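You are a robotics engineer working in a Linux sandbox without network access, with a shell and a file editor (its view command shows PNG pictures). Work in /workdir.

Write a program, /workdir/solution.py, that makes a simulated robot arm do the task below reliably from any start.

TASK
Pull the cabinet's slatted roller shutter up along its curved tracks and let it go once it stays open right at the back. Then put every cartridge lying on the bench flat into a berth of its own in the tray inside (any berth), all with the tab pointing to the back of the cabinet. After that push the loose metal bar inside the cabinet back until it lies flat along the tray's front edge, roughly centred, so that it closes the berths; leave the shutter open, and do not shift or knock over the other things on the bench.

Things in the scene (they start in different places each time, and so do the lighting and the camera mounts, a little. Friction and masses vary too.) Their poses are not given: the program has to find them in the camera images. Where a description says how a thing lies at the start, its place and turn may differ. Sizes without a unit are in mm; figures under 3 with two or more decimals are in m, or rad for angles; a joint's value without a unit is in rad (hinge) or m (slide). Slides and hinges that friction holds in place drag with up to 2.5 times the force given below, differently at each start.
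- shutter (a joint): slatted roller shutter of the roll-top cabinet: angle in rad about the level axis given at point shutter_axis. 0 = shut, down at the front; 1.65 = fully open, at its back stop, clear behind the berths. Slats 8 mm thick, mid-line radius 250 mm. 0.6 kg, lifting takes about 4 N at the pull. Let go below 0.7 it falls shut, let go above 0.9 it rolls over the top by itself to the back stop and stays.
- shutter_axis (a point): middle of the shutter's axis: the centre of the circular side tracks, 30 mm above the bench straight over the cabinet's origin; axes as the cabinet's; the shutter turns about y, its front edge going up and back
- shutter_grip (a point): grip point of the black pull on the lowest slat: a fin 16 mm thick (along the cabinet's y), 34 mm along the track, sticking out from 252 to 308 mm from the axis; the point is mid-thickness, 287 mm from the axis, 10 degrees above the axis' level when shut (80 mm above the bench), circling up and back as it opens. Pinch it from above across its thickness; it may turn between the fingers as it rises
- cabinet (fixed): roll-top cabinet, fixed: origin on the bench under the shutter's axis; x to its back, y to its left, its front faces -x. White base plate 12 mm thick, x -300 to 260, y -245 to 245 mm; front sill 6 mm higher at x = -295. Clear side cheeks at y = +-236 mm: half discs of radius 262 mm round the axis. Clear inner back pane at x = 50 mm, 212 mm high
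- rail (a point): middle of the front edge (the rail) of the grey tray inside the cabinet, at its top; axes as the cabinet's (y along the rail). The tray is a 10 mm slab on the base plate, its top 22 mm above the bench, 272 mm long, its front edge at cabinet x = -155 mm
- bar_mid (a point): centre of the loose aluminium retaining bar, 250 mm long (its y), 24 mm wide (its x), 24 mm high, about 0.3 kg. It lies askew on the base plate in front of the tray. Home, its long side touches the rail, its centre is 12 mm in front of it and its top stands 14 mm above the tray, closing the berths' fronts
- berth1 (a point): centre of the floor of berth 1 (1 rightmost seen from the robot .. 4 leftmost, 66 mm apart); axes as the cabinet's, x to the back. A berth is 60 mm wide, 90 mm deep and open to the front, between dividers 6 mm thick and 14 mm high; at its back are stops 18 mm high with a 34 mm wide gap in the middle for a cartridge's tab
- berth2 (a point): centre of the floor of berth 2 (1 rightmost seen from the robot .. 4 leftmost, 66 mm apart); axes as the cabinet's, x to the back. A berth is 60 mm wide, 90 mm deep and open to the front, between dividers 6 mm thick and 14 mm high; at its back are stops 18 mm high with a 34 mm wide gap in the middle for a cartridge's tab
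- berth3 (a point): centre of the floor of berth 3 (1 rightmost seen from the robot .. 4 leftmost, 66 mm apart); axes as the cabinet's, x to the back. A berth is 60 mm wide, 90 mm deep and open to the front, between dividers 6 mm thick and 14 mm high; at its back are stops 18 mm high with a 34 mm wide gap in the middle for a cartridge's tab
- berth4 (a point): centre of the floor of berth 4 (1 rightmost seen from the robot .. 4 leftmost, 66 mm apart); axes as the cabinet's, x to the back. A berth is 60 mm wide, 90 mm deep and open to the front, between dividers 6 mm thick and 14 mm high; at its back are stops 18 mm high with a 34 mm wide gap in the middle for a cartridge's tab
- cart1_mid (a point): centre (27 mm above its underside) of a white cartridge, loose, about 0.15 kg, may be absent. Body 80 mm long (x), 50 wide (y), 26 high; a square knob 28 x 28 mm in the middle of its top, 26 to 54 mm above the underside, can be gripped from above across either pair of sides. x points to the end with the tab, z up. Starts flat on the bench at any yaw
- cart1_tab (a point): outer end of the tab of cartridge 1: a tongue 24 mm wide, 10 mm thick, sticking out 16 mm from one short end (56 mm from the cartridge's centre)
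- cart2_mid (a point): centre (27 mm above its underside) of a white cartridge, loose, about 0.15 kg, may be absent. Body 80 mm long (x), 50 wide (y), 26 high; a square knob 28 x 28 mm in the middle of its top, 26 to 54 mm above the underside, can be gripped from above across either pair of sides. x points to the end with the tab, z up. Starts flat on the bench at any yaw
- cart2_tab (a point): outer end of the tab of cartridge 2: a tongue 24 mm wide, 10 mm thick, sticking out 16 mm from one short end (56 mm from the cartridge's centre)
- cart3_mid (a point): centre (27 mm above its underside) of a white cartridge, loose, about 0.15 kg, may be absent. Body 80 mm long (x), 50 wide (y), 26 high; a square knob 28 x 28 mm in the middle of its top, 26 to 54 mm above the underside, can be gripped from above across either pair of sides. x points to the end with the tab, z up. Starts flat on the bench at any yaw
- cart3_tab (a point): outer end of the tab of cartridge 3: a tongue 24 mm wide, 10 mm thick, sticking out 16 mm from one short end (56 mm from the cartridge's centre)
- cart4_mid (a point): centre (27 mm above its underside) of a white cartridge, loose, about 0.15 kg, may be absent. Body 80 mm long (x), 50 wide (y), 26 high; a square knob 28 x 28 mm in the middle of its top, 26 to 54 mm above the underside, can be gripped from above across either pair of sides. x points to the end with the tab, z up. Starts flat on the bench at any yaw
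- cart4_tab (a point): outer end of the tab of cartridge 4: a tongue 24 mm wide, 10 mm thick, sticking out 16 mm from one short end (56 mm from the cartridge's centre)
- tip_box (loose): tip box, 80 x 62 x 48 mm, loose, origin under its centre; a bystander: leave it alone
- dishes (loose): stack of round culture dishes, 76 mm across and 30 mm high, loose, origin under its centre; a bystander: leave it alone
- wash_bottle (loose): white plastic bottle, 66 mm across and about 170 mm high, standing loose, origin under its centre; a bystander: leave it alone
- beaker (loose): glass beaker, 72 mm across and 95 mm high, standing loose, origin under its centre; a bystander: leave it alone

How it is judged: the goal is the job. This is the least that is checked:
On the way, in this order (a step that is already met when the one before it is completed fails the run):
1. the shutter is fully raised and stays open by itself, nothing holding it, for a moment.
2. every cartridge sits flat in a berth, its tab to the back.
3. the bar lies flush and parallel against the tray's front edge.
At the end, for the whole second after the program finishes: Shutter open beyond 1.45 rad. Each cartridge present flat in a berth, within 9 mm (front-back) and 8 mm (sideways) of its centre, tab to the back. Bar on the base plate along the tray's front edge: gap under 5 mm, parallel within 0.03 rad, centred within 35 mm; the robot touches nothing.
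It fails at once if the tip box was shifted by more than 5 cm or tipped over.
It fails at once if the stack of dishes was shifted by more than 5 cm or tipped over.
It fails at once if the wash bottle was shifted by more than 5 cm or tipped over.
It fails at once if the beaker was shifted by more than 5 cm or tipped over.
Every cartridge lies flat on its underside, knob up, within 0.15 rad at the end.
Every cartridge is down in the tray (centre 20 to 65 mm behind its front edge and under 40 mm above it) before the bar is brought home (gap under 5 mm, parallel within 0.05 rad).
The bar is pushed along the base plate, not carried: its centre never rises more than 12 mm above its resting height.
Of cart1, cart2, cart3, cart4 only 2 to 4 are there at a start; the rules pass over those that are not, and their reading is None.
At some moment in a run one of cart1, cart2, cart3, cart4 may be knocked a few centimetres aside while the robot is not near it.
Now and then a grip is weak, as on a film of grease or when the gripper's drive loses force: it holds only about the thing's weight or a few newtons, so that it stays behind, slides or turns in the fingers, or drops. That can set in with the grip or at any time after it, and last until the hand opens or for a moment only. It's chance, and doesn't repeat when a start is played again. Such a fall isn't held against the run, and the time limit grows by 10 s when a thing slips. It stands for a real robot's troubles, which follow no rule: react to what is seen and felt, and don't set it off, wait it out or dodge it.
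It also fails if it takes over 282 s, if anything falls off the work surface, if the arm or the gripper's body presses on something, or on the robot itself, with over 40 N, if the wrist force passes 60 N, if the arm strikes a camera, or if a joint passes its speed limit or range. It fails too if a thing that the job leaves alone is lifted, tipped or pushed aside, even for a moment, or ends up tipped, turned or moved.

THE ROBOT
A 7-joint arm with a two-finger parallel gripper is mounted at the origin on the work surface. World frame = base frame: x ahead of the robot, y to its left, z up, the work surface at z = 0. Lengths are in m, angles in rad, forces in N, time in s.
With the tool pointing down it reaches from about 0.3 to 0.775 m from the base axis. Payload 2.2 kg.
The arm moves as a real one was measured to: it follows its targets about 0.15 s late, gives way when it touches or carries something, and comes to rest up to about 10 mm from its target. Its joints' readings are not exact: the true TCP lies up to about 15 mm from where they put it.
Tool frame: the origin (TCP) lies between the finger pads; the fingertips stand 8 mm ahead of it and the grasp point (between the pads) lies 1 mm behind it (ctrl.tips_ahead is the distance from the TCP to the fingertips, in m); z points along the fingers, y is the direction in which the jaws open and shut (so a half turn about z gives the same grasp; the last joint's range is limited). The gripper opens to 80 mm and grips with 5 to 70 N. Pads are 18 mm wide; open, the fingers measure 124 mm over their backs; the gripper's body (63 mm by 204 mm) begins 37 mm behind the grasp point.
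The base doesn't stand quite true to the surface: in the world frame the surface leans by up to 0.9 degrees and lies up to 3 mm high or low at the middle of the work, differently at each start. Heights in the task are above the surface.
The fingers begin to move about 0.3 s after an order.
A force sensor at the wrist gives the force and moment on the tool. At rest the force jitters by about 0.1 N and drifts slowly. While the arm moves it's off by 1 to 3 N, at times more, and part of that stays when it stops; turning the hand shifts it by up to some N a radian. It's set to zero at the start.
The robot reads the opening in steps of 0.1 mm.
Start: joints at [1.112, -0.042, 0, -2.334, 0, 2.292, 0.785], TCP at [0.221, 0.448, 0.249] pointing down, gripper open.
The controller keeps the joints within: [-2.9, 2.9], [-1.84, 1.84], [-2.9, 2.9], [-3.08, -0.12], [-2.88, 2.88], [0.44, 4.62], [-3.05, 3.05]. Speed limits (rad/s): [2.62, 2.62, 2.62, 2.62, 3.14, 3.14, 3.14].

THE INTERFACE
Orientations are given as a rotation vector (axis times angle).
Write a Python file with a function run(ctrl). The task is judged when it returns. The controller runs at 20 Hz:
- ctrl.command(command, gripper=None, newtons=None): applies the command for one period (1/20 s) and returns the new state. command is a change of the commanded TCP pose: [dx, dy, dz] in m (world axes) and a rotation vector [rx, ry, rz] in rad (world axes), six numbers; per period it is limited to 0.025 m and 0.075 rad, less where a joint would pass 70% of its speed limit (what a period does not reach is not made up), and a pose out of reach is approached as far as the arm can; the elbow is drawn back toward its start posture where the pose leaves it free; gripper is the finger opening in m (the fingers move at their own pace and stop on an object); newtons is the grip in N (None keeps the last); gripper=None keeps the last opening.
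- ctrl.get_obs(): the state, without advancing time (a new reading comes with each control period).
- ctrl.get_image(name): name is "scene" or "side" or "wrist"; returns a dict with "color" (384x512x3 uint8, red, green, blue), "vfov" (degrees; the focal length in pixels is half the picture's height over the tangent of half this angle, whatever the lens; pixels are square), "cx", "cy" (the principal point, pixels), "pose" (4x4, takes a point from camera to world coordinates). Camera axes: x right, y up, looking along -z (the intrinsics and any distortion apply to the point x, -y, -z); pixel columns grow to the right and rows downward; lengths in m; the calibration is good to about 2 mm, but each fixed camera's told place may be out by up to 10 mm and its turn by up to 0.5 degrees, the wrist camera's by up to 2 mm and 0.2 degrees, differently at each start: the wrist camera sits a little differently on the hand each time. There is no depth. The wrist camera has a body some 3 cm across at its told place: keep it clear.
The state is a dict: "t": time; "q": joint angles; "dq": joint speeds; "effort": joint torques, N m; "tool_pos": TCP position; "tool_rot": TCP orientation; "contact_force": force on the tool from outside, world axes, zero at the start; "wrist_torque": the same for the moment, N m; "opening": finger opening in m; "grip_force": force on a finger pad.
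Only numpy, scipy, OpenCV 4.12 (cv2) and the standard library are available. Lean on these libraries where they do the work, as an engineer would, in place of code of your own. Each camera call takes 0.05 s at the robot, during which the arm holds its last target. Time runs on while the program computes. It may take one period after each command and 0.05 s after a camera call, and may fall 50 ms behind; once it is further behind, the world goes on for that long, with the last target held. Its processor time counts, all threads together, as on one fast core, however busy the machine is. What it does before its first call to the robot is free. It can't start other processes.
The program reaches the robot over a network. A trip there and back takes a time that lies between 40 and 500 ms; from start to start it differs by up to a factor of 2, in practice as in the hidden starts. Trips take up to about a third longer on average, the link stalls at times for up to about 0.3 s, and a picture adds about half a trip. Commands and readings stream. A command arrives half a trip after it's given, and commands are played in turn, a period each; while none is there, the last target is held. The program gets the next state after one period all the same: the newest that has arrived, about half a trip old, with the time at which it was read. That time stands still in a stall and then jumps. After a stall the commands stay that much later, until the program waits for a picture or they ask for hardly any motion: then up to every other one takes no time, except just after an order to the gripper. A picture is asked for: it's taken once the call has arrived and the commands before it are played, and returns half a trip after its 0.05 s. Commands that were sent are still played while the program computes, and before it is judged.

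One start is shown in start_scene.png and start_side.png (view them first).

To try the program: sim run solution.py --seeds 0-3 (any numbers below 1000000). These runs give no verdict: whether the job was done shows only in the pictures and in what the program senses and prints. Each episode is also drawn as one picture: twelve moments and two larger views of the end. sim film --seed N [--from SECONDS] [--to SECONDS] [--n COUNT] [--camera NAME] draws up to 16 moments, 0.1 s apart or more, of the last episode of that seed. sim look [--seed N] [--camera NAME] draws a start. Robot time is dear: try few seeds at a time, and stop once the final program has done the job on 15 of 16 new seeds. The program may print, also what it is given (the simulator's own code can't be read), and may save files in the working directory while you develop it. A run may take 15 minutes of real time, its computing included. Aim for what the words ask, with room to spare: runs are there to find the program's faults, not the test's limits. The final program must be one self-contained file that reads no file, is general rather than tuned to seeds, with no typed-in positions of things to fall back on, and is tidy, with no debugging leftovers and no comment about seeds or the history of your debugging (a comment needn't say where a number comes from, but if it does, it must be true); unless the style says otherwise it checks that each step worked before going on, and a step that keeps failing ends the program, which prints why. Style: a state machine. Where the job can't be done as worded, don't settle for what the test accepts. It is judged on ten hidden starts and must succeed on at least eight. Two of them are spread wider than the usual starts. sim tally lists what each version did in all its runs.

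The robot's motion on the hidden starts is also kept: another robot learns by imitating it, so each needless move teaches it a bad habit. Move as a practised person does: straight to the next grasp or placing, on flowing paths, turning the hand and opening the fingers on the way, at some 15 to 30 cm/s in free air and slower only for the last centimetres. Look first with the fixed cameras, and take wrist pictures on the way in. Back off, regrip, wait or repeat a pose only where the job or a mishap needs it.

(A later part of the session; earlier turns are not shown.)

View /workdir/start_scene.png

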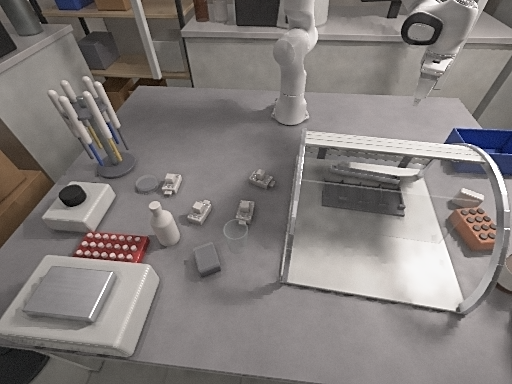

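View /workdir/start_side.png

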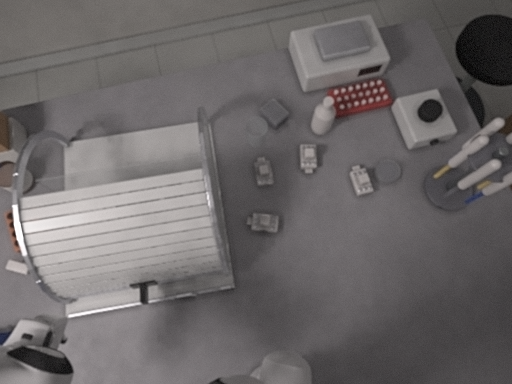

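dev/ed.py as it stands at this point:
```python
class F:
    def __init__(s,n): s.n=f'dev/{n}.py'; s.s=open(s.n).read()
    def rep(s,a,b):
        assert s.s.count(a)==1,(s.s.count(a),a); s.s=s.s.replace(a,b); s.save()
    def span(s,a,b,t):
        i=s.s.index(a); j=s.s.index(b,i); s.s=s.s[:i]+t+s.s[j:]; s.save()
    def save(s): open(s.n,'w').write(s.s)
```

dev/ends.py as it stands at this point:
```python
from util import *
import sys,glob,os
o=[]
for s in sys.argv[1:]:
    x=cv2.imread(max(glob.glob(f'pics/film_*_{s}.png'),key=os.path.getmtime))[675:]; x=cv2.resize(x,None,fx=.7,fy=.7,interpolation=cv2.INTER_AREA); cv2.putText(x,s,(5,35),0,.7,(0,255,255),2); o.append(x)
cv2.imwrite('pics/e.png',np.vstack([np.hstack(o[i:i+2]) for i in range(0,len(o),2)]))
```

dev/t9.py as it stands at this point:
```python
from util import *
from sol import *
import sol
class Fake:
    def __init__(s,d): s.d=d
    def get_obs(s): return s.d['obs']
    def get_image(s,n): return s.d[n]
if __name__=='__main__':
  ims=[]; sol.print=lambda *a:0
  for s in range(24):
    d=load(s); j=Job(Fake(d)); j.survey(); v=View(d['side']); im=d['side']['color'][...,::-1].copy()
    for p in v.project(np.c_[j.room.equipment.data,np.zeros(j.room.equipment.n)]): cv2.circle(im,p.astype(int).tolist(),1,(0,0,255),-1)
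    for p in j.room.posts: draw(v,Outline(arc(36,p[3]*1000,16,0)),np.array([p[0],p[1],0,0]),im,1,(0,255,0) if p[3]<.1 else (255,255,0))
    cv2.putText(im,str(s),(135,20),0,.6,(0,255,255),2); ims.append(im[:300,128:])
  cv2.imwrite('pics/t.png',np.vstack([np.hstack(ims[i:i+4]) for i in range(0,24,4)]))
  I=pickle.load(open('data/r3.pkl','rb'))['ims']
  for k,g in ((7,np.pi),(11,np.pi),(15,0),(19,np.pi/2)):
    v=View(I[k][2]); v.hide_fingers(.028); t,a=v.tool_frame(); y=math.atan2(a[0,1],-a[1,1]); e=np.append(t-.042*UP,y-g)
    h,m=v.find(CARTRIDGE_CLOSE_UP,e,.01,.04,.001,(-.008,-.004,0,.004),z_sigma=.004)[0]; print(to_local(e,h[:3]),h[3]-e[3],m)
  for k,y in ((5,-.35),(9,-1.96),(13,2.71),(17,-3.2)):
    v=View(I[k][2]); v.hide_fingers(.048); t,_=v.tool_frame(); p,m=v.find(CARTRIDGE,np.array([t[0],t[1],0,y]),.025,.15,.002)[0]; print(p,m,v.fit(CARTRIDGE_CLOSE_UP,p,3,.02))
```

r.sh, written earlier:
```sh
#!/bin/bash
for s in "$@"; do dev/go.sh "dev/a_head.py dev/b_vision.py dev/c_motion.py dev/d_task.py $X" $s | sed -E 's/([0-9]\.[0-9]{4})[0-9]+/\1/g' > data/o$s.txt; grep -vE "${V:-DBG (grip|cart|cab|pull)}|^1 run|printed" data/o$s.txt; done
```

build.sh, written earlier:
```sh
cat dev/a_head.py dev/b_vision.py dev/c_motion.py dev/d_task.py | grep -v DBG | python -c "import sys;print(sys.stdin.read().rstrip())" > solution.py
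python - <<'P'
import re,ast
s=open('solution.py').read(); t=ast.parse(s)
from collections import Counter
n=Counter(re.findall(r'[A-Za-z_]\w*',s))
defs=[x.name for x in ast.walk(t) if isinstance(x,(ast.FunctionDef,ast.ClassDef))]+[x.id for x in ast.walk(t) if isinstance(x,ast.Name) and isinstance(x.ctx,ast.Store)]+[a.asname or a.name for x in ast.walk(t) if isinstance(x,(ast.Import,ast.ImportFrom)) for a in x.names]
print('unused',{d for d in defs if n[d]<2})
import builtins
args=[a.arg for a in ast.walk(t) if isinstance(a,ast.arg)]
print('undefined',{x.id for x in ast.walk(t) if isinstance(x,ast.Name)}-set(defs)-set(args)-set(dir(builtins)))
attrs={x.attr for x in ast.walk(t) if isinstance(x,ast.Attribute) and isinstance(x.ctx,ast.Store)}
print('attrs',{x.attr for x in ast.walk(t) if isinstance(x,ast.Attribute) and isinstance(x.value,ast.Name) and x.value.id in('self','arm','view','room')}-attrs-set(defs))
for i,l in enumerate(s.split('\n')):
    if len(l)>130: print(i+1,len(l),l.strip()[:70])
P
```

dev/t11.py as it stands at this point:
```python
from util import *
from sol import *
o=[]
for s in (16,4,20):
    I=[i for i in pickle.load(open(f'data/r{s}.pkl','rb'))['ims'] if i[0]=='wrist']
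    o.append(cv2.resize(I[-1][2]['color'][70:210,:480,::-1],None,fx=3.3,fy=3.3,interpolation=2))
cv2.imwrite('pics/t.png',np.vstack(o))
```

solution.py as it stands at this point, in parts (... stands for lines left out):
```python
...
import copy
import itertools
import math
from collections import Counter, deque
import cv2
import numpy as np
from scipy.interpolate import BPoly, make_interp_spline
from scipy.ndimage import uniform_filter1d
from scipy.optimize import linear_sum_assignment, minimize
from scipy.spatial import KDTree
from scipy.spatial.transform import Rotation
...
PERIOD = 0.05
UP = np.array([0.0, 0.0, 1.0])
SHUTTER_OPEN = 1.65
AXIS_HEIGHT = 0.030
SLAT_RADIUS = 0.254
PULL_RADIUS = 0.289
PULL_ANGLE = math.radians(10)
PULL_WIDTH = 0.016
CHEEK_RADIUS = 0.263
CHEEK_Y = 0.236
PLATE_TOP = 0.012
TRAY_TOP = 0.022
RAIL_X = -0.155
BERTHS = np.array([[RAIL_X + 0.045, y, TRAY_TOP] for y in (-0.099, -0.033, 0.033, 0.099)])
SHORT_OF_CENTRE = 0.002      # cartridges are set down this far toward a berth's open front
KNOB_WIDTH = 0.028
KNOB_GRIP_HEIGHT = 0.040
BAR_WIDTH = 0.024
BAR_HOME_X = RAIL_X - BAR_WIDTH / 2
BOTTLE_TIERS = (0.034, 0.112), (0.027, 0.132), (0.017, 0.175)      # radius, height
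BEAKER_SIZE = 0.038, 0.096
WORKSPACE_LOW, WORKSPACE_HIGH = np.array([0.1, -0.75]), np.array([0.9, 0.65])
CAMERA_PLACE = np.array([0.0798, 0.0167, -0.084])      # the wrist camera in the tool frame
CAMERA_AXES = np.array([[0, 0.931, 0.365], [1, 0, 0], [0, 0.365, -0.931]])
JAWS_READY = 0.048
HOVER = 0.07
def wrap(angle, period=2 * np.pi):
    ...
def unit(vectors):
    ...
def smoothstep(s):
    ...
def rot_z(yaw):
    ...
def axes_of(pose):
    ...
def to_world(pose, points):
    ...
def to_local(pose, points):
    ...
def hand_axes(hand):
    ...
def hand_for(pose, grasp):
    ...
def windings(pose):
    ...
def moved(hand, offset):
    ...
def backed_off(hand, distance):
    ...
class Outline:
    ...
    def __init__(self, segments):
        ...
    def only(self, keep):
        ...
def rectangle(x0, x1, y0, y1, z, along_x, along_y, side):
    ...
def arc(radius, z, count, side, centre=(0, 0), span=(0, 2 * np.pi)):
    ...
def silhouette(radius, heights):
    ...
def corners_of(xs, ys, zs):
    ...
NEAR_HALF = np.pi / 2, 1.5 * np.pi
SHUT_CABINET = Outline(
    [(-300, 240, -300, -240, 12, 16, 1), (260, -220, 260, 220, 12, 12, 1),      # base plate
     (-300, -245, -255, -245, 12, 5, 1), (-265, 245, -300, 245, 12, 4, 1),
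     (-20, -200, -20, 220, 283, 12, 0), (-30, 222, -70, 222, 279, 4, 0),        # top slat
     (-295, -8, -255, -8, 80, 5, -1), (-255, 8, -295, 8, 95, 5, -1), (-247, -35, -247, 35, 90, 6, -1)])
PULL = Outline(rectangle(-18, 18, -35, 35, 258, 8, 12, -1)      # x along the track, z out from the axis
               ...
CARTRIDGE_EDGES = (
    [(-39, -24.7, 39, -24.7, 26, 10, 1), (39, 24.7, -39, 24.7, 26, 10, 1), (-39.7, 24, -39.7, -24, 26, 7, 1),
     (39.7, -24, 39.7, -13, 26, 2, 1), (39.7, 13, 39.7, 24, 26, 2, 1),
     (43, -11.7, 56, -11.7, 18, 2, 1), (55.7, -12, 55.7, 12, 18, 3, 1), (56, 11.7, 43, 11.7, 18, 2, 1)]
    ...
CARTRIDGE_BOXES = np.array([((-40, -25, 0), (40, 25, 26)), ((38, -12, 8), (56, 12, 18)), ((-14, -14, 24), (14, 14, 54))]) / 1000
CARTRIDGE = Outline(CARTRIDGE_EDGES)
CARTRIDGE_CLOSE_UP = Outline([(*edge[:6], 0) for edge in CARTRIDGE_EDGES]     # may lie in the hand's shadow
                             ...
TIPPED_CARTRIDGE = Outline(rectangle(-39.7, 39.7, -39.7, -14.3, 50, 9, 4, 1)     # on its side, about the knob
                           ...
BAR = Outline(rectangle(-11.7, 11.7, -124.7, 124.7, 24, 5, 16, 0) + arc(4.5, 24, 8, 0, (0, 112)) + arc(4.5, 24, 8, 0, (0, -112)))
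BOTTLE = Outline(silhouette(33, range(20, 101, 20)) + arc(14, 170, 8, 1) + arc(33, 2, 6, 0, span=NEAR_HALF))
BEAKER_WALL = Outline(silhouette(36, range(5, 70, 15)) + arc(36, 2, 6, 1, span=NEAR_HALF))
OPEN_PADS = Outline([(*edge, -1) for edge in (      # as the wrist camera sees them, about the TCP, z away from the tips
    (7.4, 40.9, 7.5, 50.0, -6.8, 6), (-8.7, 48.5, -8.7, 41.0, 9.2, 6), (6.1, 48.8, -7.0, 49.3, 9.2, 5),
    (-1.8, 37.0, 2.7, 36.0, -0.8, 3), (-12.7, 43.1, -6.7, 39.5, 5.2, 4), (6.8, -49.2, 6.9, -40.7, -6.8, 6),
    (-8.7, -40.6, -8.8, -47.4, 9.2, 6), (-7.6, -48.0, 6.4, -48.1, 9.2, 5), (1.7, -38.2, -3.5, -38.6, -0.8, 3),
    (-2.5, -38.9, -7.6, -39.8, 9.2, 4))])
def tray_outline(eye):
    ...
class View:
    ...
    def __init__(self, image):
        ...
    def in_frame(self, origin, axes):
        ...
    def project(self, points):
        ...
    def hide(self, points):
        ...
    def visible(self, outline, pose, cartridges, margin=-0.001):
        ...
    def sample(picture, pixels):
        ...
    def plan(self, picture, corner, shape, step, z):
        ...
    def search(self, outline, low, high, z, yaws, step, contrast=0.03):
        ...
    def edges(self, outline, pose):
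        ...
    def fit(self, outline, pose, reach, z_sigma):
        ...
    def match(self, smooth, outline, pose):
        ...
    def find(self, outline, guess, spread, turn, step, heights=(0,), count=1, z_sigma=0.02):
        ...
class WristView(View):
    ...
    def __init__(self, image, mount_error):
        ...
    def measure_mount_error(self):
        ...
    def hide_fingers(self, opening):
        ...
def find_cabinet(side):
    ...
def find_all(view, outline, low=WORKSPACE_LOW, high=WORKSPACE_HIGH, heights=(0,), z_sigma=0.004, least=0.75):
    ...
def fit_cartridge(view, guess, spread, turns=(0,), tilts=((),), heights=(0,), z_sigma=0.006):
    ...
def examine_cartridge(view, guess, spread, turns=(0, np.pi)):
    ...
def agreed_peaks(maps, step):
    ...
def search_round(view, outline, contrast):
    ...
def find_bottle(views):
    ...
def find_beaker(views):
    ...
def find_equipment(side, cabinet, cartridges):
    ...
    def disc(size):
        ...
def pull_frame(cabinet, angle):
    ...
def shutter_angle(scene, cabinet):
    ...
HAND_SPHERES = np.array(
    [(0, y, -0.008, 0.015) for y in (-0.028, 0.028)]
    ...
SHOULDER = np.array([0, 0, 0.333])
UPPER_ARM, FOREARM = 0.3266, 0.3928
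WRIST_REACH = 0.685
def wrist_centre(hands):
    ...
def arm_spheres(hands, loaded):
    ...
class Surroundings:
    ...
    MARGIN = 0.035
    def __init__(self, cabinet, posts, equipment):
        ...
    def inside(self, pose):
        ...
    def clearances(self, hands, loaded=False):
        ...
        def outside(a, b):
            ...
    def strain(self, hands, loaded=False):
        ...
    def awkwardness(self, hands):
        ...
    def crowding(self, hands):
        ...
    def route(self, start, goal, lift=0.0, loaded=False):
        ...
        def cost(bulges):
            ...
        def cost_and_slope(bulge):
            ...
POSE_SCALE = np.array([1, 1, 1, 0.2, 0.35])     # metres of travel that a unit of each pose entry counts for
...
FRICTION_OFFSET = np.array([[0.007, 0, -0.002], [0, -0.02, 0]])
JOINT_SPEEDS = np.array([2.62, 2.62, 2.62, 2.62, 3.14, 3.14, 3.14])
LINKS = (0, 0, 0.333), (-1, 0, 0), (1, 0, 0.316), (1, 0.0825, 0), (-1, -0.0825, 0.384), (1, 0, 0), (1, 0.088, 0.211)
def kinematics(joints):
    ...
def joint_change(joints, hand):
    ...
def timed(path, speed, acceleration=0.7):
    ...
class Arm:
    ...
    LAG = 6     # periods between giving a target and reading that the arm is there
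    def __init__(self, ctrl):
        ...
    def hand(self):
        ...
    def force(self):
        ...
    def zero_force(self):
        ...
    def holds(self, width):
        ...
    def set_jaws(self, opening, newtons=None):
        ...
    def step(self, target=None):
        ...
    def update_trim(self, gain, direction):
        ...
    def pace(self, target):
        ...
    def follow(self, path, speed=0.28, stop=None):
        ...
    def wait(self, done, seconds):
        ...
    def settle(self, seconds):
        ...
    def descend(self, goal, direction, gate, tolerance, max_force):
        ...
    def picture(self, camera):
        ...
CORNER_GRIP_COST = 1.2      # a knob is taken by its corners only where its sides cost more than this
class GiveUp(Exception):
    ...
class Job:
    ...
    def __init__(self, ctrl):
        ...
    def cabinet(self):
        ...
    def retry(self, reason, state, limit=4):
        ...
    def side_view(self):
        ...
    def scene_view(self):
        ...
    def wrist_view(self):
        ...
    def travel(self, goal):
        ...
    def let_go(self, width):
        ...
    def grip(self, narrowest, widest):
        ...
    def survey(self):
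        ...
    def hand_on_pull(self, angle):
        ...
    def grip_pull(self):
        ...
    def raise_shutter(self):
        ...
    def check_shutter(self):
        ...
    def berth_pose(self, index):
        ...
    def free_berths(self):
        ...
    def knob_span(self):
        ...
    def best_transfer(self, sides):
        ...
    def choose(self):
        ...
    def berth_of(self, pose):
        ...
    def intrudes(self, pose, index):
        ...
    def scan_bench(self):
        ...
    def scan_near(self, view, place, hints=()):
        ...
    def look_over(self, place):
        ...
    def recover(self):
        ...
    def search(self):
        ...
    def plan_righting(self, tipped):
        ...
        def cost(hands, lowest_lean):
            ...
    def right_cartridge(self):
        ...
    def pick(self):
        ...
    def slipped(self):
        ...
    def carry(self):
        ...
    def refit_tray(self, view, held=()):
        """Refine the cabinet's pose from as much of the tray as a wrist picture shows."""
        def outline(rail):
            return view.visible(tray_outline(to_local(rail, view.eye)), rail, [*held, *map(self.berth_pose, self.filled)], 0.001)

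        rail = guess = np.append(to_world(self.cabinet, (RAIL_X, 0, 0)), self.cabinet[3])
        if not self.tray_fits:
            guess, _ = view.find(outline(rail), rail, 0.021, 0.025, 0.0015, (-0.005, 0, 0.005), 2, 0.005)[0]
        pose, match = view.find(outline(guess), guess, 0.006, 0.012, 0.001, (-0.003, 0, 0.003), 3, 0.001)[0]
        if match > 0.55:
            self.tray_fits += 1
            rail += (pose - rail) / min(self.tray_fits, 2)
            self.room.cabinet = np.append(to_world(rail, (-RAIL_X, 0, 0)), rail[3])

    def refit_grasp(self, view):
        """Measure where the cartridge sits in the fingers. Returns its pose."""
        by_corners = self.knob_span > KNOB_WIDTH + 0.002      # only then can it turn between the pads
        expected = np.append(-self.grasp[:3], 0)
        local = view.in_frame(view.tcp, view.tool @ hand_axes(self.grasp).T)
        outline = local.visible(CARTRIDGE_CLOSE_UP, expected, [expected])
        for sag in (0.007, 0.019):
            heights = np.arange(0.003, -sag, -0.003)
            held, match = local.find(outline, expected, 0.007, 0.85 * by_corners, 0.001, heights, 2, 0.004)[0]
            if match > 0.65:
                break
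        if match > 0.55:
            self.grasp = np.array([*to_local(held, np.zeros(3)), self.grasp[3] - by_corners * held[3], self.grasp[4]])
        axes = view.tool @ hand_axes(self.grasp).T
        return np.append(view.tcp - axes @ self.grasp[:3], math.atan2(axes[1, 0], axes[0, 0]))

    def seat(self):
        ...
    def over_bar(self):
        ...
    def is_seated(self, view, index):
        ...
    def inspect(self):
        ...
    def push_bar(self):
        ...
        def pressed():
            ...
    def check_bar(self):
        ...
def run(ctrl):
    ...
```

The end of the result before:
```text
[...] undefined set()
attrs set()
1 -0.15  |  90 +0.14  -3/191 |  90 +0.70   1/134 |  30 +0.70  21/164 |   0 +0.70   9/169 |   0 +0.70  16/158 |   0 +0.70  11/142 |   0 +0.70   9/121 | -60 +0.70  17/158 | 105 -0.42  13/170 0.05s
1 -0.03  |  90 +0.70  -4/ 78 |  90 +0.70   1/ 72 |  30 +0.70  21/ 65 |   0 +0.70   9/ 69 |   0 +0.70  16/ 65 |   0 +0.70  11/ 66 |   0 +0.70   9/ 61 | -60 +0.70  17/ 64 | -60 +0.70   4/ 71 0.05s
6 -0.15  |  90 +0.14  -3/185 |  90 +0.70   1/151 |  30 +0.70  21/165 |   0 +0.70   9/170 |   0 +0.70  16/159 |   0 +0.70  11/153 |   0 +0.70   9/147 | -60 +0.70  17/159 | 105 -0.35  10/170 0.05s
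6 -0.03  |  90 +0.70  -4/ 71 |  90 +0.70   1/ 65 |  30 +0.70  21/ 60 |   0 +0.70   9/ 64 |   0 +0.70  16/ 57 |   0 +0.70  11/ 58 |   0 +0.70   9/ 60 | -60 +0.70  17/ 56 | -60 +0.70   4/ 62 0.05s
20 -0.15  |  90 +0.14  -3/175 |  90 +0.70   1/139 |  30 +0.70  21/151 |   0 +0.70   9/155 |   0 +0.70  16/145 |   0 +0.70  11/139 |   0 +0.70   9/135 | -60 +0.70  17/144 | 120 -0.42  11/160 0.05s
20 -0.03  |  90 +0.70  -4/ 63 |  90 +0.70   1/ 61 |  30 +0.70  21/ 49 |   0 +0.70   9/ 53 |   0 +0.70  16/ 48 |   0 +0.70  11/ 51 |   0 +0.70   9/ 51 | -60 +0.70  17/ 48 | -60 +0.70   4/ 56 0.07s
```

```bash
cd /workdir && X=dev/inject3.py dev/r.sh 403 | cut -c1-150; dev/r.sh 406 | cut -c1-150;  sim tally | tail -3
```

```text
seed 403: ran (35.18 s, 1.22 s of it while the program computed)
  peaks (forces smoothed over 0.04 s; joint_speed as a share of its limit): {'wrist_N': 9.97, 'joint_speed': 0.61}
    DBG choice [ 0.428  -0.2572  0.0002 -0.4667] 0 [3.4034 0.45  ] 0 [0.0293, 0.2125]
    DBG held [-0.0008 -0.0009 -0.0002  0.0168] 0.8186 0.0317
    DBG tray [-0.0011 -0.01   -0.0027  0.0076] 0.8452
    DBG seat [-0.     -0.0015  0.0024  0.0113  0.0025] [-0.4364  0.2875  5.3311]
    DBG choice [ 0.5775 -0.4156  0.0001  0.6561] 1 [-0.5236  0.3   ] 0 [0.1327, 0.1318]
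    DBG held [-0.0012  0.0008 -0.0024 -0.0123] 0.8079 0.0361
    DBG tray [0.001  0.0039 0.0005 0.0017] 0.8101
    DBG seat [ 0.0006  0.0008  0.0002 -0.0118 -0.0001] [-2.2924 -0.3043  5.895 ]
    DBG choice [ 0.5872 -0.2067  0.0001 -1.2452] 3 [ 0.5236 -0.3   ] 0 [-0.0205, 0.0863]
    Stopped: a cartridge lies where the hand has no room to take it
seed 403 drawn, picture: /workdir/pics/film_108_403.png
seed 406: ran (56.44 s, 1.27 s of it while the program computed)
  peaks (forces smoothed over 0.04 s; joint_speed as a share of its limit): {'wrist_N': 12.59, 'joint_speed': 0.55}
    DBG choice [ 0.4765 -0.4033  0.0003  1.825 ] 1 [0. 0.] 1.7000 [0.1962, 0.1295]
    DBG held [ 0.002   0.0002  0.0002 -0.0109] 0.7851 0.0278
    DBG tray [ 0.0012 -0.0049 -0.0025  0.0118] 0.8265
    DBG seat [-0.0003 -0.0009  0.0012  0.012   0.0012] [-2.269   0.0517  4.8095]
    DBG choice [ 0.3069 -0.3637  0.0003  1.6756] 2 [0. 0.] 2.3489 [0.2067, 0.2819]
    DBG held [ 0.0007  0.0001 -0.0002  0.0088] 0.7875 0.0278
    DBG tray [0.0007 0.0002 0.0007 0.0028] 0.8372
    DBG seat [-0.0004 -0.0003  0.0011 -0.0085 -0.0002] [-2.0909 -0.2139  6.4104]
    DBG choice [ 0.6428 -0.082   0.0002  2.6276] 0 [-1.0472  0.7   ] 2.3335 [0.0139, 0.0452]
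    DBG held [ 0.0013 -0.0001 -0.0051 -0.0004] 0.8296 0.0359
    DBG tray [-0.0077 -0.0036 -0.003  -0.0046] 0.6026
    DBG seat [ 0.0014 -0.0007 -0.0044  0.0002  0.011 ] [-0.2566 -0.0773  1.5033]
    DBG tray [ 0.001  -0.0016 -0.0013  0.0091] 0.7763
    DBG placed 0 [ 0.0012 -0.0033 -0.0002] -0.0055 [] 0.8856
    DBG placed 1 [ 0.0008 -0.0015 -0.0029] 0.0055 [] 0.8988
    DBG placed 2 [ 0.0004 -0.0004 -0.0035] -0.0084 [] 0.8818
    DBG bar [-0.2055  0.0077  0.0117] 0.0758 0.7315
    DBG pushed [-0.0015  0.0001  0.0036  0.0106  0.0061] [-9.0469 -0.0874  5.9527]
    DBG bar end -0.0002 0.0028 -0.0044 0.8920
    Done: shutter open, 3 cartridges berthed, bar 0 mm from the rail and 3 mm off centre
seed 406 drawn, picture: /workdir/pics/film_109_406.png
version 24, dev/_run.py: 1 runs, on seeds 403; peak wrist force 10 N, highest fall 0 mm, largest shift of a thing to be left alone 0 mm
version 25, dev/_run.py: 1 runs, on seeds 406; peak wrist force 13 N, highest fall 0 mm, largest shift of a thing to be left alone 0 mm
The program as it stands hasn't run.
```

```bash
cd /workdir && cat > dev/e19.py <<'E'
from ed import F
F('d_task').rep("        if match > 0.55:\n            self.tray_fits","        if match > (0.65 if self.tray_fits else 0.55):\n            self.tray_fits")
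E
python dev/e19.py; bash dev/build.sh; sim run solution.py --seeds 500-503 | grep -v drawn; python dev/ends.py 500 501 502 503; sim tally | tail -1
```

View /workdir/pics/e.png

```text
unused {'run'}
undefined set()
attrs set()
seed 500: ran (64.53 s, 1.72 s of it while the program computed)
  peaks (forces smoothed over 0.04 s; joint_speed as a share of its limit): {'wrist_N': 12.87, 'joint_speed': 0.4}
  printed:
    Done: shutter open, 4 cartridges berthed, bar 1 mm from the rail and 7 mm off centre
seed 501: ran (54.48 s, 1.08 s of it while the program computed)
  peaks (forces smoothed over 0.04 s; joint_speed as a share of its limit): {'wrist_N': 16.15, 'joint_speed': 0.66}
  printed:
    Done: shutter open, 3 cartridges berthed, bar 0 mm from the rail and 11 mm off centre
seed 502: ran (67.96 s, 0.86 s of it while the program computed)
  peaks (forces smoothed over 0.04 s; joint_speed as a share of its limit): {'wrist_N': 13.96, 'joint_speed': 0.53}
  printed:
    Done: shutter open, 4 cartridges berthed, bar 0 mm from the rail and 2 mm off centre
seed 503: ran (87.38 s, 5.27 s of it while the program computed)
  peaks (forces smoothed over 0.04 s; joint_speed as a share of its limit): {'wrist_N': 12.65, 'joint_speed': 0.4}
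  printed:
    27.7 s: the cartridge slipped out of the fingers; trying again
    63.4 s: a cartridge does not sit in its berth; trying again
    72.2 s: a cartridge does not sit in its berth; trying again
    Done: shutter open, 4 cartridges berthed, bar 3 mm from the rail and 3 mm off centre
4 run
version 26, solution.py as it stands: 4 runs, on seeds 500-503; peak wrist force 16 N, highest fall 0 mm, largest shift of a thing to be left alone 2 mm
```

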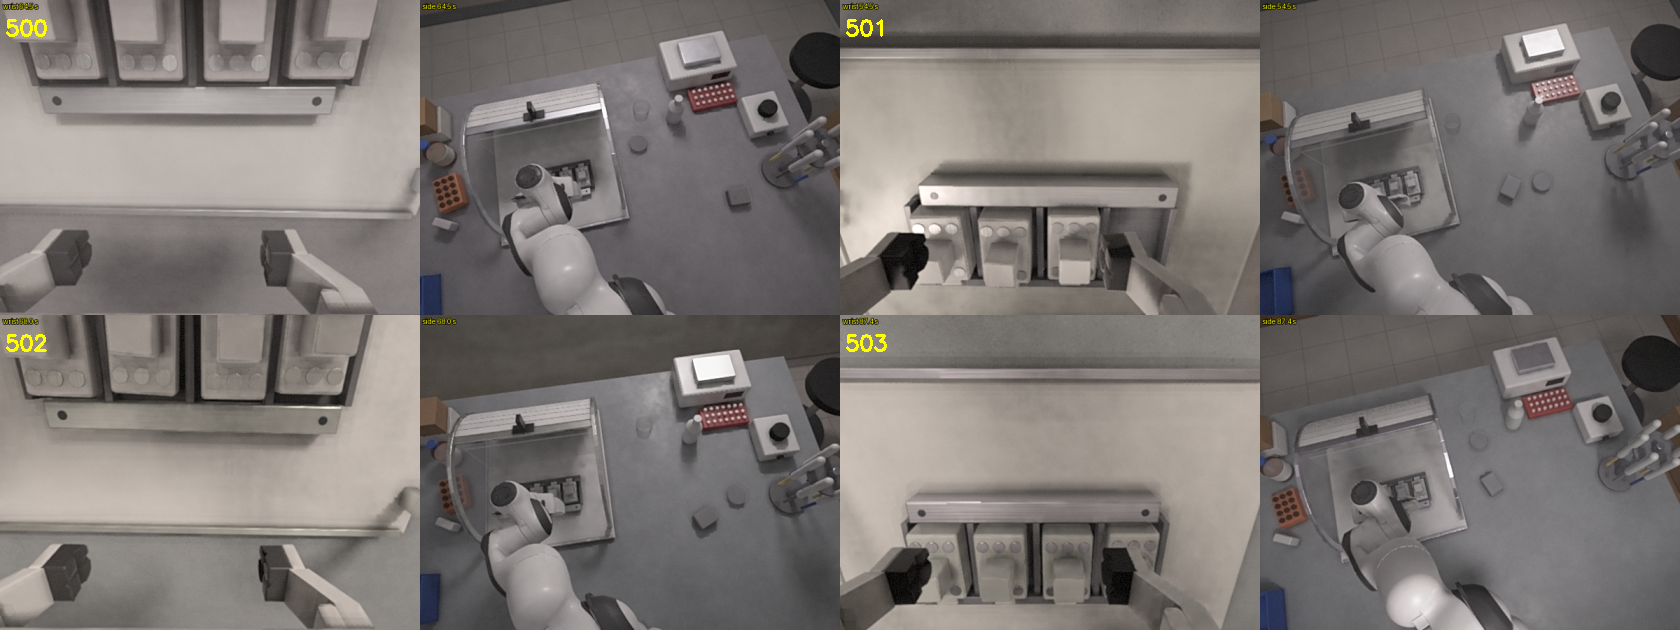

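```bash
cd /workdir && p=$(sim film --seed 503 --from 63.2 --to 81.5 --n 9 --camera wrist | awk '{print $2}'); cp $p pics/t.png; cat > dev/sd.py <<'E'
import cv2,glob,os,sys,subprocess,numpy as np
o=[]
for s in sys.argv[1:]:
    x=cv2.imread(subprocess.run(f'sim film --seed {s} --n 2 --camera side',shell=True,capture_output=True,text=True).stdout.split()[-1])
    a,b=[cv2.cvtColor(y,cv2.COLOR_BGR2GRAY).astype(np.float32)[90:340,280:520] for y in (x[:,:600],x[:,600:])]
    a,b=[y/cv2.GaussianBlur(y,(0,0),8) for y in (a,b)]
    o.append(cv2.resize(np.clip(np.dstack([a,a,b])*400-270,0,255).astype(np.uint8),None,fx=3,fy=3,interpolation=cv2.INTER_CUBIC))
cv2.imwrite('pics/d.png',np.vstack([np.hstack(o[i:i+2]) for i in range(0,len(o),2)]))
E
python dev/sd.py 500 501 502 503
```

View /workdir/pics/t.png

View /workdir/pics/d.png

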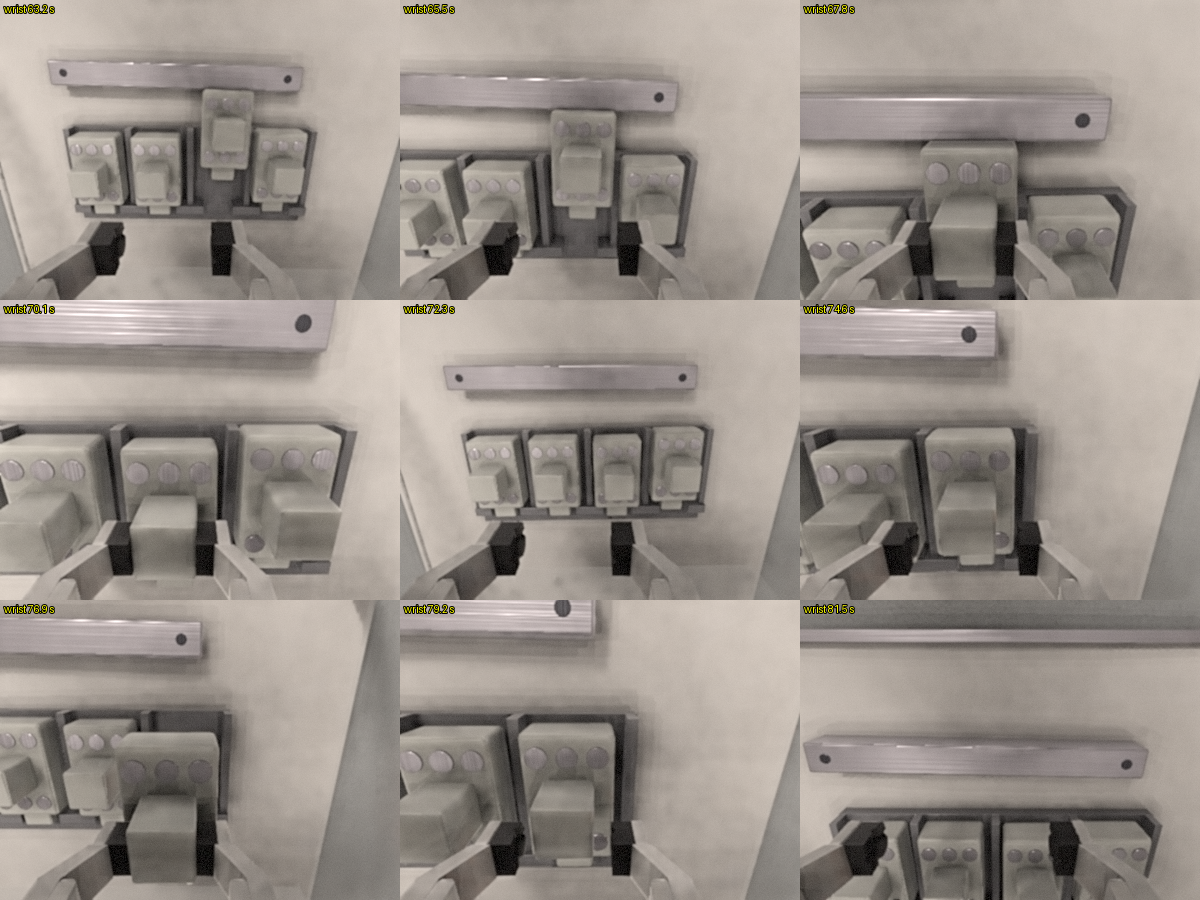

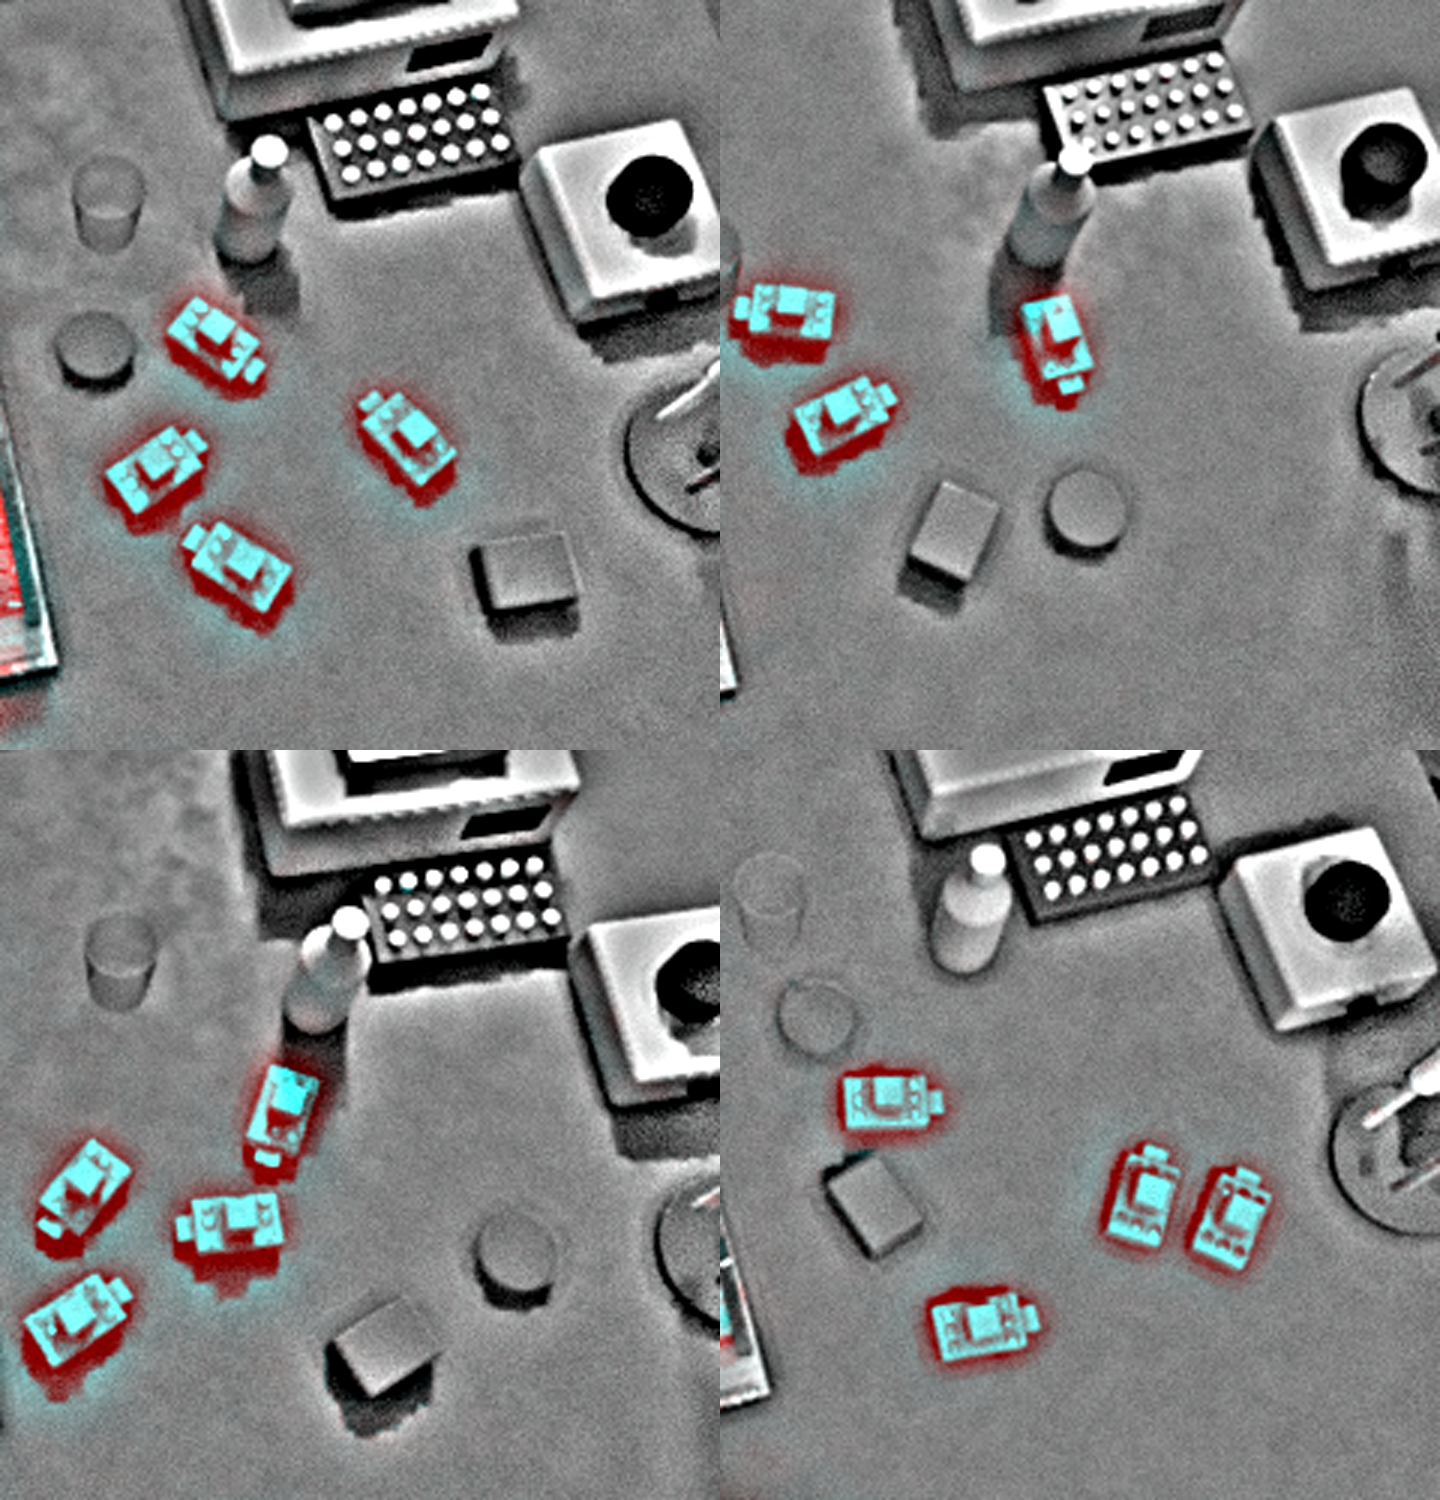

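```bash
cd /workdir && sed -i 's/\[90:340,280:520\]/[90:340,220:460]/' dev/sd.py; python dev/sd.py 501 502; V='DBG (held|tray|seat|placed)' dev/r.sh 501 | cut -c1-150; sim tally | tail -2; cat > dev/clr.py <<'E'
from t9 import *
import sys
sol.print=lambda *a:0; np.set_printoptions(precision=3,suppress=True,linewidth=200)
for s in sys.argv[1:]:
    d=pickle.load(open(f'data/r{s}.pkl','rb')); I=d['ims']; j=Job(Fake({'obs':I[0][3],**{i[0]:i[2] for i in I[:3]}})); j.survey()
    import re; sh=np.array(re.search(r'DBG cart \[(.*?)\]',open(f'data/o{s}.txt').read())[1].split()[:2],float); j.room.posts[:,:2]+=sh; print(s,j.room.posts[2:]); R=[]
    for _,_,_,o in d['log']:
        C=o['tool_pos']+Rotation.from_rotvec(o['tool_rot']).apply(HAND_SPHERES[:,:3]); C[:,2]-=.008
        D=np.array([np.hypot(np.maximum(np.linalg.norm(C[:,:2]-p[:2],axis=1)-p[2],0),np.maximum(C[:,2]-p[3],0))-HAND_SPHERES[:,3] for p in j.room.posts])
        R.append((o['t'],D.min()*1e3,*np.unravel_index(D.argmin(),D.shape),*o['tool_pos'],o['opening']))
    R=np.array(R); print(R[R[:,1]<22][::3])
E
python dev/clr.py 501
```

View /workdir/pics/d.png

```text
seed 501: ran (54.89 s, 1.3 s of it while the program computed)
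  peaks (forces smoothed over 0.04 s; joint_speed as a share of its limit): {'wrist_N': 15.43, 'joint_speed': 0.69}
    DBG cab [ 0.6281  0.2538 -0.0107  0.0169] 0.8716 4 3 [-0.0012 -0.0003  0.0009]
    DBG pull [ 0.0131  0.01   -0.006   0.0014] 0.8838
    DBG choice [ 0.5523 -0.1483  0.0002 -1.333 ] 1 [3.1416 0.14  ] 1.1272 [0.0403, 0.0550]
    DBG cart [ 0.0087  0.0012  0.0049 -0.0034] [] 0.8308
    DBG choice [ 0.674  -0.1272  0.0001  1.216 ] 2 [0.   0.35] 0.9246 [0.0561, 0.0297]
    DBG cart [-0.0001 -0.0014  0.0052 -0.0135] [] 0.8129
    DBG choice [ 0.6202 -0.3103  0.0001 -3.145 ] 0 [3.1416 0.35  ] 0.6398 [0.1433, 0.0271]
    DBG cart [-0.0019 -0.0002  0.008  -0.002 ] [] 0.8907
    DBG bar [-0.2094  0.0204  0.0106] 0.0670 0.8255
    DBG pushed [-0.002   0.0033  0.0009  0.001  -0.0305] [-9.1397  1.8996  2.7119]
    DBG bar end 0.0004 0.0107 0.0046 0.9531
    Done: shutter open, 3 cartridges berthed, bar 0 mm from the rail and 11 mm off centre
seed 501 drawn, picture: /workdir/pics/film_114_501.png
version 26, solution.py as it stands: 4 runs, on seeds 500-503; peak wrist force 16 N, highest fall 0 mm, largest shift of a thing to be left alone 2 mm
version 27, dev/_run.py: 1 runs, on seeds 501; peak wrist force 15 N, highest fall 0 mm, largest shift of a thing to be left alone 2 mm
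501 [[ 0.706 -0.392  0.017  0.175]
 [ 0.733 -0.057  0.038  0.096]]
[]
```

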